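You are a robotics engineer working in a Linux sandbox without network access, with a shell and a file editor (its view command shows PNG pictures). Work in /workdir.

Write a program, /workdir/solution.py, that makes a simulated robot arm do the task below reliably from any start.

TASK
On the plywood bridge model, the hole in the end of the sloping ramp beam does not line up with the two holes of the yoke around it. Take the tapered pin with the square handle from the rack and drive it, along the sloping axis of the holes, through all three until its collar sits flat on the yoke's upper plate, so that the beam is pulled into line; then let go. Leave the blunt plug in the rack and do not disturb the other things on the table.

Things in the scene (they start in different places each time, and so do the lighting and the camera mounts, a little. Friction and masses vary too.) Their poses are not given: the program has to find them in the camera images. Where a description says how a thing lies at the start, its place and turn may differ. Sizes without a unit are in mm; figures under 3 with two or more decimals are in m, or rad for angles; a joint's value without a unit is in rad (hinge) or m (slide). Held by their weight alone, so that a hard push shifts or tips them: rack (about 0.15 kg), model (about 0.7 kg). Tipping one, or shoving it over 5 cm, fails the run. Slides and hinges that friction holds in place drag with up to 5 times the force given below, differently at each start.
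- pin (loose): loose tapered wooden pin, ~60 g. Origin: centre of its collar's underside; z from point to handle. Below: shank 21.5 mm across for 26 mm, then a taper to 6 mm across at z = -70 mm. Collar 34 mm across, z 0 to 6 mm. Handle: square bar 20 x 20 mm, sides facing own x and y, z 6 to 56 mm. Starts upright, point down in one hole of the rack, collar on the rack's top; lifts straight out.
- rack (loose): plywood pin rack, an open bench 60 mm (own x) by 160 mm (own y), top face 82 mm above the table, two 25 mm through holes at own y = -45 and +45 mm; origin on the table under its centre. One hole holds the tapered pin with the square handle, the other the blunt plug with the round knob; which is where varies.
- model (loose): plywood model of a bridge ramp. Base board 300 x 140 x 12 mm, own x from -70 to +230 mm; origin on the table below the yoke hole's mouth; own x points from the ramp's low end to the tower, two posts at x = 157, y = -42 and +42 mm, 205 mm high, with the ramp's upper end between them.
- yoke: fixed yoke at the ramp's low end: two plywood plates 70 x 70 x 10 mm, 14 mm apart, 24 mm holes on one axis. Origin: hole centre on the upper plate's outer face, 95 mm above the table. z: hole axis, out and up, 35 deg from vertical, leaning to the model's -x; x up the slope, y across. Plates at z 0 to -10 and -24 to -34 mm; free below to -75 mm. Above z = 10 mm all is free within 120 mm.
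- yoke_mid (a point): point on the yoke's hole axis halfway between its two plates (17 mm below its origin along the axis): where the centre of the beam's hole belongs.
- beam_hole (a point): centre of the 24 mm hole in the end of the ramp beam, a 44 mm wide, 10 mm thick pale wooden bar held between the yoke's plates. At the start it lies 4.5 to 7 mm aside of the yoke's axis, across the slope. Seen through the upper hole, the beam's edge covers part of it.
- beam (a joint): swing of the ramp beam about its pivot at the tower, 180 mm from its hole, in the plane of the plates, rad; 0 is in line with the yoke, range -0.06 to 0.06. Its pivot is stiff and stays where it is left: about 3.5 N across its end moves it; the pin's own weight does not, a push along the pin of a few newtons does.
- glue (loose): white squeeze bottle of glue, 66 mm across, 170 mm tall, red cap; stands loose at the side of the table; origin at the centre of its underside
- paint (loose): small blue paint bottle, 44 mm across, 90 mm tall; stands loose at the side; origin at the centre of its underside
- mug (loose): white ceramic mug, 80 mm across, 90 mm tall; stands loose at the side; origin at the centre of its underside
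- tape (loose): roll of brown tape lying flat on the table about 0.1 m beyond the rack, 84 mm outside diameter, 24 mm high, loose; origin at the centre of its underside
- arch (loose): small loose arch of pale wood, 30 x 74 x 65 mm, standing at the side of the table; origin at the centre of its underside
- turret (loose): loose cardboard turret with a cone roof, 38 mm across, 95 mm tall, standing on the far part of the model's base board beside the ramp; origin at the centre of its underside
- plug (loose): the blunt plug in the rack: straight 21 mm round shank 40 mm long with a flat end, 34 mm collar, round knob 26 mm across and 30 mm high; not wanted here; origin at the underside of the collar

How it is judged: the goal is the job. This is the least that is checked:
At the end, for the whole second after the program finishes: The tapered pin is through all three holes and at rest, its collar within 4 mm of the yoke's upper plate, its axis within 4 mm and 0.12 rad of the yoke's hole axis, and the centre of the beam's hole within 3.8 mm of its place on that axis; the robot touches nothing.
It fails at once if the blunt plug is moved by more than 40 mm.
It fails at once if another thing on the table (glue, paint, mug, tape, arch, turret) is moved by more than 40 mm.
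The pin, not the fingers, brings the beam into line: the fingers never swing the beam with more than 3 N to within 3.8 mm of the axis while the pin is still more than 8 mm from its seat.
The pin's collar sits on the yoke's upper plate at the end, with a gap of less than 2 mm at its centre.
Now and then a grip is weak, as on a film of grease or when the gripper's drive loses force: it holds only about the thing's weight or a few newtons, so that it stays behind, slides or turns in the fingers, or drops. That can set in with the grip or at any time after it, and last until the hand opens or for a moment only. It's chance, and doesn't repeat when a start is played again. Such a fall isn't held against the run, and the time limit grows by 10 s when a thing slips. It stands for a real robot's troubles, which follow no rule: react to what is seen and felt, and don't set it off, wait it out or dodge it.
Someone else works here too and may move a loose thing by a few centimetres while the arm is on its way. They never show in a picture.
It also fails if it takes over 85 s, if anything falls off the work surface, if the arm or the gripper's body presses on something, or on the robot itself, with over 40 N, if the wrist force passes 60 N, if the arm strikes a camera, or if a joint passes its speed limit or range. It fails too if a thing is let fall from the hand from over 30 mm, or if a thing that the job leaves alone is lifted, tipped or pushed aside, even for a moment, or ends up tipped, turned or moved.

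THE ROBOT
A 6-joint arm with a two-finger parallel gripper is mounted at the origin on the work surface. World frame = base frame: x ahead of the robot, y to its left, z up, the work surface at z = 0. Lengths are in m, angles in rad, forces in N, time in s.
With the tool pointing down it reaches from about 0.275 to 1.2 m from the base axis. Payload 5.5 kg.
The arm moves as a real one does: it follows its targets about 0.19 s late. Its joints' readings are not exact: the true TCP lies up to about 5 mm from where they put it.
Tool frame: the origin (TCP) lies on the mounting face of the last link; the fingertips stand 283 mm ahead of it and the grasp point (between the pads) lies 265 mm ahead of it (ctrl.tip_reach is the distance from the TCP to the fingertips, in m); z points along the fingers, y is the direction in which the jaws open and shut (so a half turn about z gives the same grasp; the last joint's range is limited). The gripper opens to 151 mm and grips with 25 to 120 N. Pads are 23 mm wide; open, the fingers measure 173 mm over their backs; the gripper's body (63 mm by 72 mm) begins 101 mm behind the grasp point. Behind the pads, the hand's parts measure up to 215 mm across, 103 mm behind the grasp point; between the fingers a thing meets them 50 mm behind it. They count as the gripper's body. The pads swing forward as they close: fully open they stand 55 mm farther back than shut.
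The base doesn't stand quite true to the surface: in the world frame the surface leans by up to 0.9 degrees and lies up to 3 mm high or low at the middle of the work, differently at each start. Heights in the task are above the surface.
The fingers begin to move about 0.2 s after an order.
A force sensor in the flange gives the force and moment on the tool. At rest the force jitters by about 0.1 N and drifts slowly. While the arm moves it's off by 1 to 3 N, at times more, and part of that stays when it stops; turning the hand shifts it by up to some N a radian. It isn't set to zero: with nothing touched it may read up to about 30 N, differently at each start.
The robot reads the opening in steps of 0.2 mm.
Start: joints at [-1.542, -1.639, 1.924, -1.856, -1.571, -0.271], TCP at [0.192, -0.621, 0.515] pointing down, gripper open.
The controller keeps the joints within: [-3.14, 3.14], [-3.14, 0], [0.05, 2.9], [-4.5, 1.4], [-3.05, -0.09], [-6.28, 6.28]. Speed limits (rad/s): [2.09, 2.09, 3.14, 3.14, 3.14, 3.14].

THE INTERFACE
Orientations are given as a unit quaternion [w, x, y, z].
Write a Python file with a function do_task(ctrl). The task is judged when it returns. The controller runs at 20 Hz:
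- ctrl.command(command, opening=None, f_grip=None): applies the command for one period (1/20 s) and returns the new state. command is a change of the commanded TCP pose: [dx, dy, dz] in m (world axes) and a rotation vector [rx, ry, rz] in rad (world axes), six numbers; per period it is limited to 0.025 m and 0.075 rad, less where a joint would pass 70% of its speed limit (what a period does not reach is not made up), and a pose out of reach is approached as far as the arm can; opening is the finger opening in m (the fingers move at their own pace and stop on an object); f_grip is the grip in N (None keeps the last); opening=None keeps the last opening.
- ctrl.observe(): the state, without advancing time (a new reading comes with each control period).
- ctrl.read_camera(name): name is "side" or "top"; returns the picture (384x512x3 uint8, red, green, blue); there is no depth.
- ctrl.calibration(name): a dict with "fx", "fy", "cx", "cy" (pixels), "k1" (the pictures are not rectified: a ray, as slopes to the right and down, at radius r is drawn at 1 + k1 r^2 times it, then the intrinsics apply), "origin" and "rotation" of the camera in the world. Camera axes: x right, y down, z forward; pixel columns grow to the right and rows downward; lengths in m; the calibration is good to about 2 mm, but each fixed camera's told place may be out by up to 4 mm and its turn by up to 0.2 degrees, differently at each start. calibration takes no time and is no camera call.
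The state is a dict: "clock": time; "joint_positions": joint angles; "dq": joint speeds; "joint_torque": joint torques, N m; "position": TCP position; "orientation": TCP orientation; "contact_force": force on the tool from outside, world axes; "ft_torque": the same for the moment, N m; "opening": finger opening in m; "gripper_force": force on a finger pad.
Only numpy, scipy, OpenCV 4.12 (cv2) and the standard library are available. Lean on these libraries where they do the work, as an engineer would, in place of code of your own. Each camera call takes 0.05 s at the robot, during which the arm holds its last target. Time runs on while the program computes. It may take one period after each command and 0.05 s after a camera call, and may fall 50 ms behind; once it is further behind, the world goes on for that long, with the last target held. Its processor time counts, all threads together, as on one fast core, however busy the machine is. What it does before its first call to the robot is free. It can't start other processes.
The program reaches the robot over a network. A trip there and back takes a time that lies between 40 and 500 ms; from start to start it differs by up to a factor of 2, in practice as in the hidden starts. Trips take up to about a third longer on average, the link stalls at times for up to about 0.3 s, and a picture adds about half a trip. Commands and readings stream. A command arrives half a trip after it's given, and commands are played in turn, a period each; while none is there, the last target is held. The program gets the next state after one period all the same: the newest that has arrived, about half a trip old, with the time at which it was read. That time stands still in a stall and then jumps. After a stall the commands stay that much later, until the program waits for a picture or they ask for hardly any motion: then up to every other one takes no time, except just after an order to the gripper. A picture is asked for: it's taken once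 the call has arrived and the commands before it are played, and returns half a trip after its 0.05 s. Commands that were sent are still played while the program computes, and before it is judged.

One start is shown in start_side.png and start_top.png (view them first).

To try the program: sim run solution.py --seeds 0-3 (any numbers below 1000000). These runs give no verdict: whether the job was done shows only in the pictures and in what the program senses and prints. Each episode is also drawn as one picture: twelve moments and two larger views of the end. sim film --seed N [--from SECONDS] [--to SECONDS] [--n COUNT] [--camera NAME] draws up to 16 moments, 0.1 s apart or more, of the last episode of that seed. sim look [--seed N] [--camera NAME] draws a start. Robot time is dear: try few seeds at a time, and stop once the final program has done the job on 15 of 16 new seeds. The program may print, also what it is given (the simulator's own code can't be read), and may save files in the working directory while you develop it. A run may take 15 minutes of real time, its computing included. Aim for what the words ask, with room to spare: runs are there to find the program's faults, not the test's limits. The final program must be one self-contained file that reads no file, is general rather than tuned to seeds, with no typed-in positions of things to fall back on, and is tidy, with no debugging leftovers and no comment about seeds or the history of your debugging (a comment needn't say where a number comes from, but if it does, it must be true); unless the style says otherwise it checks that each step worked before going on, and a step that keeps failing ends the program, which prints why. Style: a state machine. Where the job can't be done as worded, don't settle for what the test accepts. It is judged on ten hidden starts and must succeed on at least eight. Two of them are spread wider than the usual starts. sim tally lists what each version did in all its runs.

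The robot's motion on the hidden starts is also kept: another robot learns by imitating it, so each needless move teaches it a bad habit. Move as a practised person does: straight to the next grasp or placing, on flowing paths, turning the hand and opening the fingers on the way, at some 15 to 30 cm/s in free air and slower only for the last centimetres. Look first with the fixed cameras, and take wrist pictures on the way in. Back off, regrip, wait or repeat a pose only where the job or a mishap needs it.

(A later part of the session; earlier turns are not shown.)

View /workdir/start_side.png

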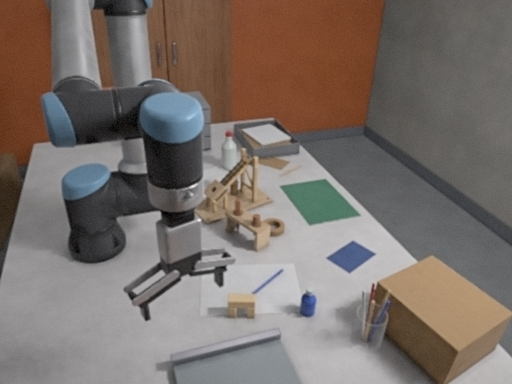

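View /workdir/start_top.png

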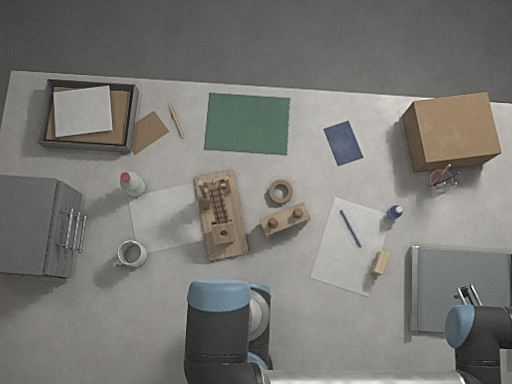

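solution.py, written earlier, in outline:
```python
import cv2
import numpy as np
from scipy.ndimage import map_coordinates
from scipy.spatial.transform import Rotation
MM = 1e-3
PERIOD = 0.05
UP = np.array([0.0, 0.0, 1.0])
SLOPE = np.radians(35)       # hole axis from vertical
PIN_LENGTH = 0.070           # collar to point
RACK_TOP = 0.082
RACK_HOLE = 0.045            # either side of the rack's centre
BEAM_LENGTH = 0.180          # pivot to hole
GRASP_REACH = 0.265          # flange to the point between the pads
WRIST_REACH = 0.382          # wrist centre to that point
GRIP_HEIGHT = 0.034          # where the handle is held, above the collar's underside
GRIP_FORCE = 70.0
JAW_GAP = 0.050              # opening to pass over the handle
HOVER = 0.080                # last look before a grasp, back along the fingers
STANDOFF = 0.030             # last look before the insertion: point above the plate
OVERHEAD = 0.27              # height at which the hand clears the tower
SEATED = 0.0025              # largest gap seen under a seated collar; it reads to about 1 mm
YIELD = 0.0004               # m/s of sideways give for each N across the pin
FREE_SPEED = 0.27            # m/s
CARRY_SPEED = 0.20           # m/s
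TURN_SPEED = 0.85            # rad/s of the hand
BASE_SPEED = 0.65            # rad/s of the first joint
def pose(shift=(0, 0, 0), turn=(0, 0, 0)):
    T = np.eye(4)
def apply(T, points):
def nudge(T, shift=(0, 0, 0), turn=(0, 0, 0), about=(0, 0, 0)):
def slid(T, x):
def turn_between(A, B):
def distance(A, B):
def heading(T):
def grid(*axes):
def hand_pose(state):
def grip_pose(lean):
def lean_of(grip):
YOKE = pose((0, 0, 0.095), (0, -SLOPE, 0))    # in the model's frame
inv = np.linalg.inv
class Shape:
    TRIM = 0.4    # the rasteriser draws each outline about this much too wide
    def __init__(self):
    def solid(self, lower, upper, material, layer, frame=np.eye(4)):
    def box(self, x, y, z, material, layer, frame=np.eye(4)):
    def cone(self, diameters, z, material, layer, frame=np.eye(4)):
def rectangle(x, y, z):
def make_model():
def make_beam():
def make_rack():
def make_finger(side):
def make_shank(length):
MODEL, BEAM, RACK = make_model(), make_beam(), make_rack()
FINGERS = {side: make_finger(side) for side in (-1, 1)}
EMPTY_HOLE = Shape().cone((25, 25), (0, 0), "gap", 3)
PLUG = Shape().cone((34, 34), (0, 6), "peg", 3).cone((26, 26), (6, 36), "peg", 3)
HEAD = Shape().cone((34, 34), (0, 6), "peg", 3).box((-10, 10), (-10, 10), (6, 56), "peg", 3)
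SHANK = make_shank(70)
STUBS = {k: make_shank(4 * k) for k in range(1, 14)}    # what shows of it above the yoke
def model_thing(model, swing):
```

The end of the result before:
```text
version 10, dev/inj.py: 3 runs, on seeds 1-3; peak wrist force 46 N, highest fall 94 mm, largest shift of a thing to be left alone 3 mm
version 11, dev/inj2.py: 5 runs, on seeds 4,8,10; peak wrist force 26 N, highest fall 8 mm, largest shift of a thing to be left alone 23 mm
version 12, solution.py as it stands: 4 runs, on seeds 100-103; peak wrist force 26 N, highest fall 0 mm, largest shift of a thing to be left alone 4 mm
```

```bash
cd /workdir && cat > dev/shift.py <<'E'
import pickle,glob,sys,copy,numpy as np
sys.path.insert(0,'/workdir')
import solution as S
np.set_printoptions(suppress=True,precision=1,linewidth=170)
import os
for f in sorted(glob.glob('/workdir/data/r_*.pkl'),key=os.path.getmtime):
    rec=[]
    with open(f,'rb') as h:
        while True:
            try: rec.append(pickle.load(h))
            except Exception: break
    names=[r[1] for r in rec if r[0]=='state']
    st=[r for r in rec if r[0]=='state']
    pics=[];last=None
    for i,r in enumerate(rec):
        if r[0]=='pic' and r[1]=='side':
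            cal=[q for q in rec if q[0]=='cal' and q[1]=='side'][0][2]
            o=[q for q in rec[i:] if q[0]=='obs']
            if o: pics.append((r[3],r[2],cal,o[0][1]))
    W0=[r for r in st if r[1]=='reach']
    if not W0 or pics[-1][0]!='verify': continue
    W=S.World(); W.__dict__.update(copy.deepcopy(W0[0][2]))
    out=[]
    for tag,p,cal,s in pics:
        v=S.View('side',p,cal); v.skew=W.skew
        hand=S.nudge(S.hand_pose(s),W.offset); v.hide_arm(s['joint_positions'],hand,s['opening'])
        tw=W.twist if tag in('survey','approach') else None
        x,_=S.fit([v],lambda x:[S.rack_thing(S.slid(W.rack,x),W.side,tw),S.model_thing(W.model,W.swing)],S.outline(W.scene()[1]),[1e-3,1e-3,.012],[.01,.01,.1],rounds=8)
        y,_=S.fit([v],lambda x:[S.rack_thing(W.rack,W.side,tw),S.model_thing(S.slid(W.model,x),W.swing)],S.outline(W.scene()[0]),[1e-3,1e-3,.008],[.01,.01,.1],rounds=8)
        out.append('%s R%s M%s'%(tag[:3],x*[1e3,1e3,57],y*[1e3,1e3,57]))
    print(f[-11:-4],' | '.join(out[1:]))
E
python dev/shift.py
```

```text
1787562 app R[ 0.1  0.3 -0. ] M[-0.2  0.6 -0.2] | aim R[-0.4 -0.6 -0.1] M[ 0.3  0.9 -0.2] | fin R[-0.2 -0.2  0. ] M[ 0.1  0.9 -0.2] | pic R[-0.3 -0.   0.1] M[-0.   0.7 -0.1] | aim R[-0.1  0.   0. ] M[-0.   0.5 -0.1] | ver R[-0.5 -0.6 -0.2] M[ 2.1  3.9 -1.3]
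1702299 app R[-0.5 -1.1  0.1] M[0.  0.1 0.1] | aim R[-0.6 -1.6  0.4] M[0.1 0.2 0.2] | fin R[-0.6 -1.5  0.3] M[0.1 0.5 0.1] | ver R[-0.6 -1.1  0.4] M[1.6 0.9 0.2]
1959049 app R[-1.5 -0.7  0.2] M[ 0.1  0.2 -0. ] | fin R[-1.8 -0.8  0.3] M[-0.3 -0.1 -0.1] | pic R[-1.6  0.2 -0.2] M[-0.3  0.  -0. ] | fin R[-1.7 -0.8  0.3] M[-0.3 -0.  -0. ] | pic R[-1.8  0.3  0.1] M[-0.2  0.1 -0. ] | aim R[-2.3 -0.9  0.6] M[-0.2 -0.  -0. ] | ver R[-1.8  2.3  0.9] M[ 0.7  2.7 -0.7]
2276563 app R[-0.1  0.3 -0.1] M[-0.2  2.1 -0.7] | aim R[-0.  -0.1 -0.1] M[ 0.7  3.4 -0.8] | put R[-0.3  0.7  0.1] M[ 1.2  4.6 -1.2] | app R[-0.5  1.8  0. ] M[-0.2  2.5 -0.9] | aim R[-0.4  1.1 -0.1] M[ 0.6  3.  -0.7] | ver R[-0.5  1.   0. ] M[ 2.4  4.1 -0.9]
1901648 app R[ 0.9  0.3 -0.4] M[ 0.5  1.5 -0.5] | aim R[ 0.9  0.2 -0.4] M[ 0.4  1.2 -0.6] | rem R[ 0.8  0.3 -0.2] M[6.2 0.3 0.1] | aim R[ 0.7 -0.1 -0.4] M[ 6.1  0.2 -0. ] | ver R[ 0.9  0.2 -0.4] M[ 7.5  0.8 -0.2]
2139966 app R[-0.  -0.1 -0.2] M[-0.9 -0.5 -0.1] | aim R[ 0.2 -0.6 -0.6] M[-0.5  0.5 -0.5] | rem R[ 0.1 -0.1 -0.4] M[ 5.4  2.7 -1.1] | aim R[ 0.3 -0.4 -0.6] M[ 5.3  2.3 -1.1] | ver R[ 0.2 -0.4 -0.5] M[ 6.8  4.  -1.2]
```

```bash
cd /workdir && sim run solution.py --seeds 104-109; sim tally | tail -1
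```

```text
seed 104: ran (26.69 s, 1.27 s of it while the program computed)
  peaks (forces smoothed over 0.04 s; joint_speed as a share of its limit): {'wrist_N': 26.63, 'joint_speed': 0.25}
  printed:
    The pin is seated.
seed 105: ran (25.26 s, 1.11 s of it while the program computed)
  peaks (forces smoothed over 0.04 s; joint_speed as a share of its limit): {'wrist_N': 28.12, 'joint_speed': 0.22}
  printed:
    The pin is seated.
seed 106: ran (24.38 s, 1.22 s of it while the program computed)
  peaks (forces smoothed over 0.04 s; joint_speed as a share of its limit): {'wrist_N': 25.59, 'joint_speed': 0.33}
  printed:
    The pin is seated.
seed 107: ran (25.04 s, 1.36 s of it while the program computed)
  peaks (forces smoothed over 0.04 s; joint_speed as a share of its limit): {'wrist_N': 24.03, 'joint_speed': 0.22}
  printed:
    The pin is seated.
seed 108: ran (23.47 s, 1.56 s of it while the program computed)
  peaks (forces smoothed over 0.04 s; joint_speed as a share of its limit): {'wrist_N': 25.37, 'joint_speed': 0.27}
  printed:
    The pin is seated.
seed 109: ran (25.07 s, 1.38 s of it while the program computed)
  peaks (forces smoothed over 0.04 s; joint_speed as a share of its limit): {'wrist_N': 26.92, 'joint_speed': 0.34}
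  printed:
    9.2 s: the grip is weak
    The pin is seated.
seed 104 drawn, picture: /workdir/pics/film_56_104.png
seed 105 drawn, picture: /workdir/pics/film_56_105.png
seed 106 drawn, picture: /workdir/pics/film_56_106.png
seed 107 drawn, picture: /workdir/pics/film_56_107.png
seed 108 drawn, picture: /workdir/pics/film_56_108.png
seed 109 drawn, picture: /workdir/pics/film_56_109.png
6 run
version 12, solution.py as it stands: 10 runs, on seeds 100-109; peak wrist force 28 N, highest fall 0 mm, largest shift of a thing to be left alone 4 mm
```

```bash
cd /workdir && sim run solution.py --seeds 110-115; sim tally | tail -1
```

```text
seed 110: ran (25.07 s, 1.45 s of it while the program computed)
  peaks (forces smoothed over 0.04 s; joint_speed as a share of its limit): {'wrist_N': 23.75, 'joint_speed': 0.34}
  printed:
    The pin is seated.
seed 111: ran (22.91 s, 1.08 s of it while the program computed)
  peaks (forces smoothed over 0.04 s; joint_speed as a share of its limit): {'wrist_N': 26.13, 'joint_speed': 0.33}
  printed:
    The pin is seated.
seed 112: ran (26.66 s, 0.99 s of it while the program computed)
  peaks (forces smoothed over 0.04 s; joint_speed as a share of its limit): {'wrist_N': 30.24, 'joint_speed': 0.22}
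  printed:
    The pin is seated.
seed 113: ran (36.75 s, 1.32 s of it while the program computed)
  peaks (forces smoothed over 0.04 s; joint_speed as a share of its limit): {'wrist_N': 12.09, 'joint_speed': 0.28}
  printed:
    12.9 s: the grip weakened
    The pin is seated.
seed 114: ran (23.52 s, 1.21 s of it while the program computed)
  peaks (forces smoothed over 0.04 s; joint_speed as a share of its limit): {'wrist_N': 26.01, 'joint_speed': 0.37}
  printed:
    The pin is seated.
seed 115: ran (24.92 s, 1.09 s of it while the program computed)
  peaks (forces smoothed over 0.04 s; joint_speed as a share of its limit): {'wrist_N': 23.09, 'joint_speed': 0.31}
  printed:
    The pin is seated.
seed 110 drawn, picture: /workdir/pics/film_62_110.png
seed 111 drawn, picture: /workdir/pics/film_62_111.png
seed 112 drawn, picture: /workdir/pics/film_62_112.png
seed 113 drawn, picture: /workdir/pics/film_62_113.png
seed 114 drawn, picture: /workdir/pics/film_62_114.png
seed 115 drawn, picture: /workdir/pics/film_62_115.png
6 run
version 12, solution.py as it stands: 16 runs, on seeds 100-115; peak wrist force 30 N, highest fall 0 mm, largest shift of a thing to be left alone 4 mm
```

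```bash
cd /workdir && cat > dev/ends.py <<'E'
import cv2,glob,numpy as np
tiles=[]
for s in range(100,116):
    im=cv2.imread(glob.glob('/workdir/pics/film_*_%d.png'%s)[0])
    side=im[675:,600:]
    t=cv2.resize(side[175:315,190:370],None,fx=2.6,fy=2.6,interpolation=cv2.INTER_CUBIC)
    cv2.putText(t,str(s),(5,25),0,0.8,(0,255,255),2); tiles.append(t)
for k in (0,1):
    cv2.imwrite('/workdir/dev/ends%d.png'%k,np.vstack([np.hstack(tiles[8*k+i:8*k+i+4]) for i in (0,4)]))
E
python dev/ends.py
```

View /workdir/dev/ends0.png

View /workdir/dev/ends1.png

View /workdir/pics/film_62_113.png

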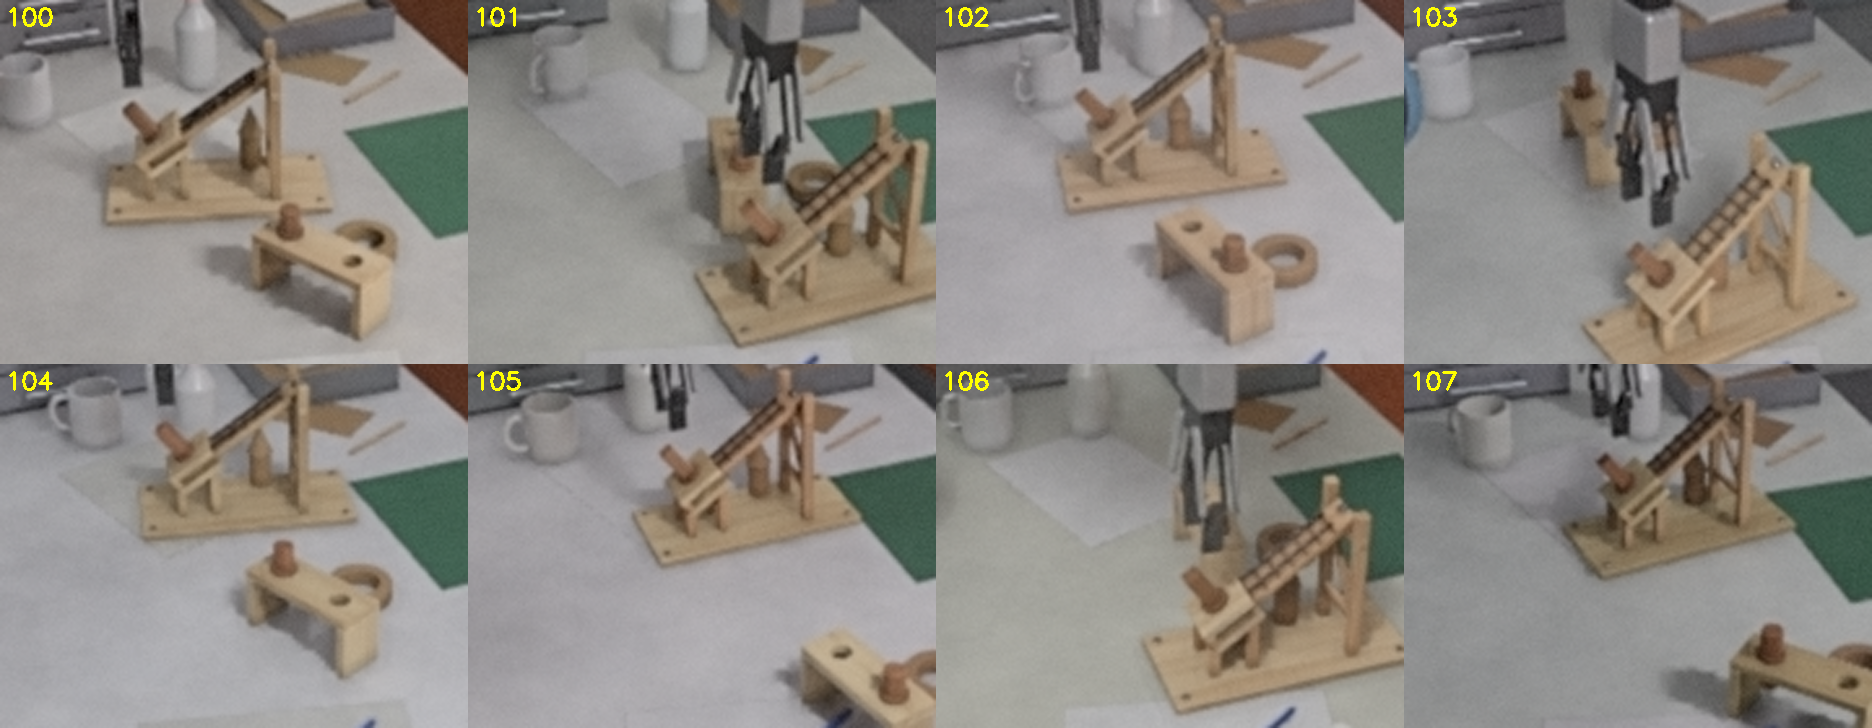

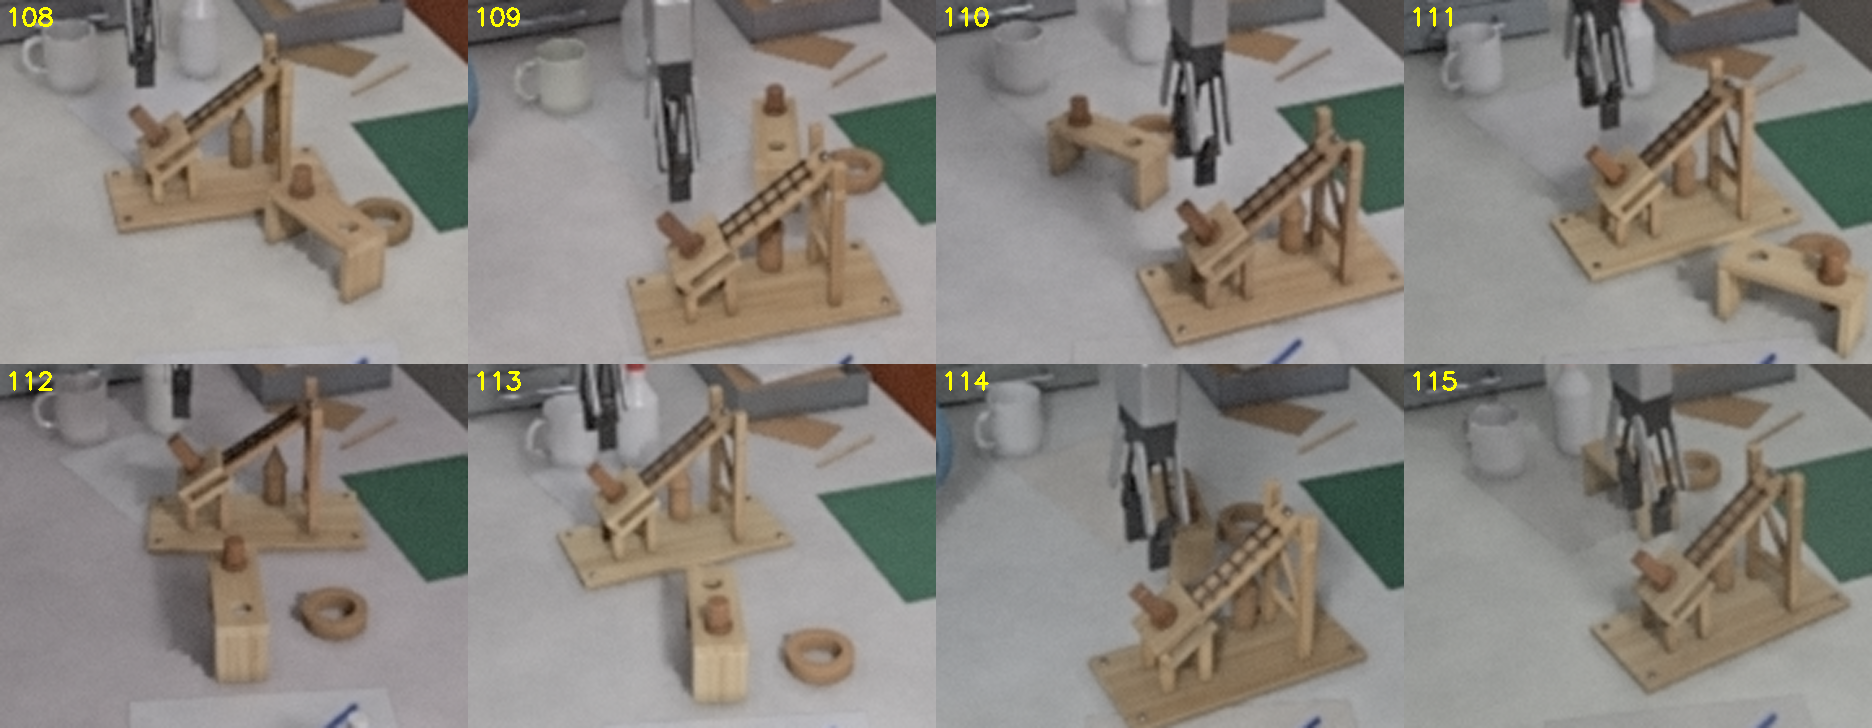

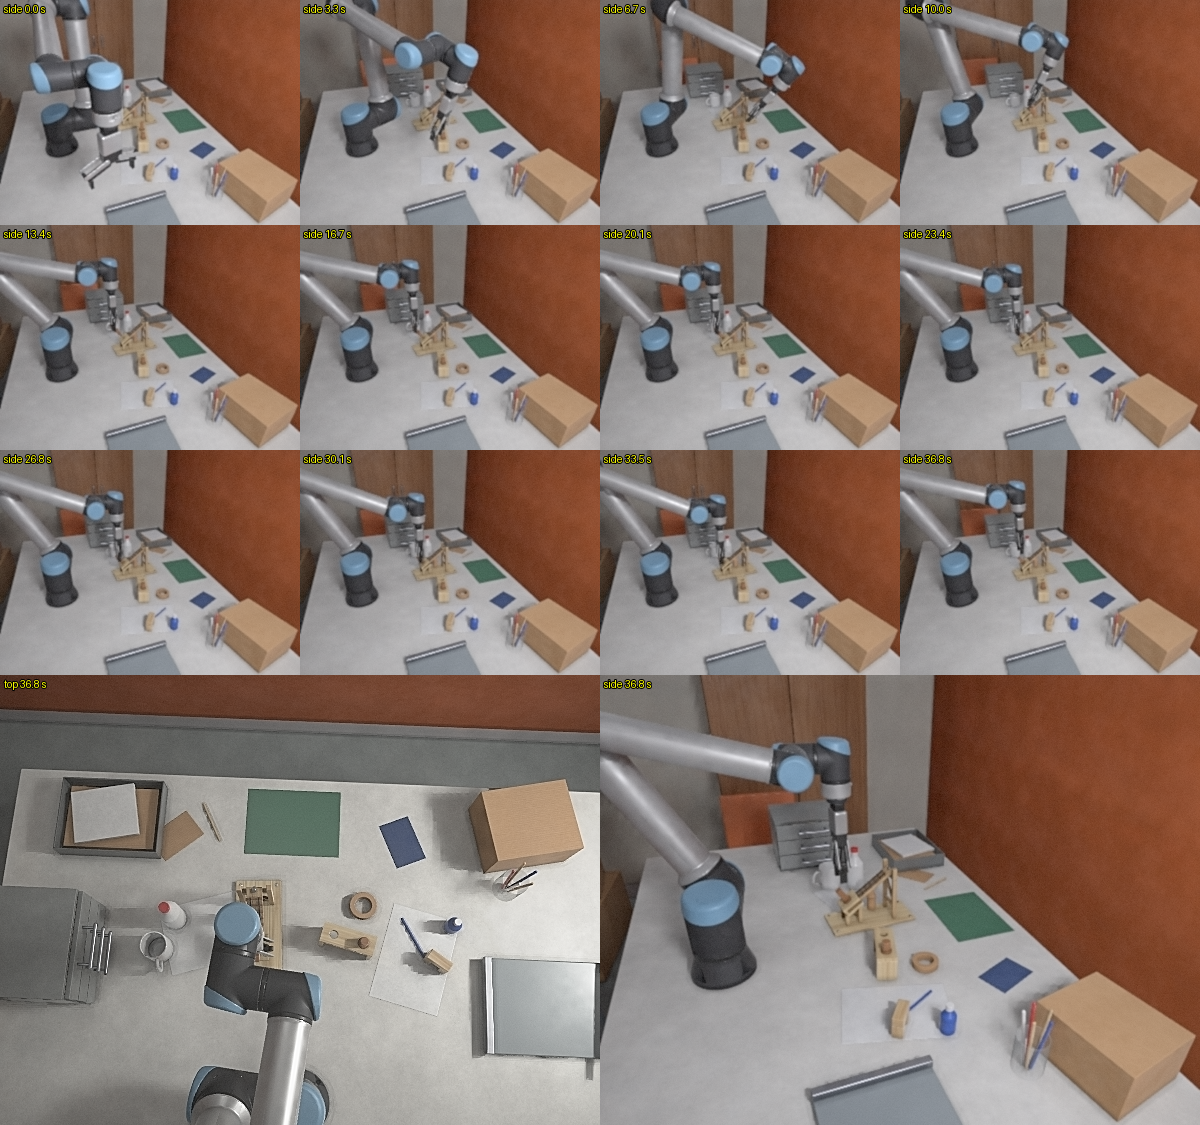

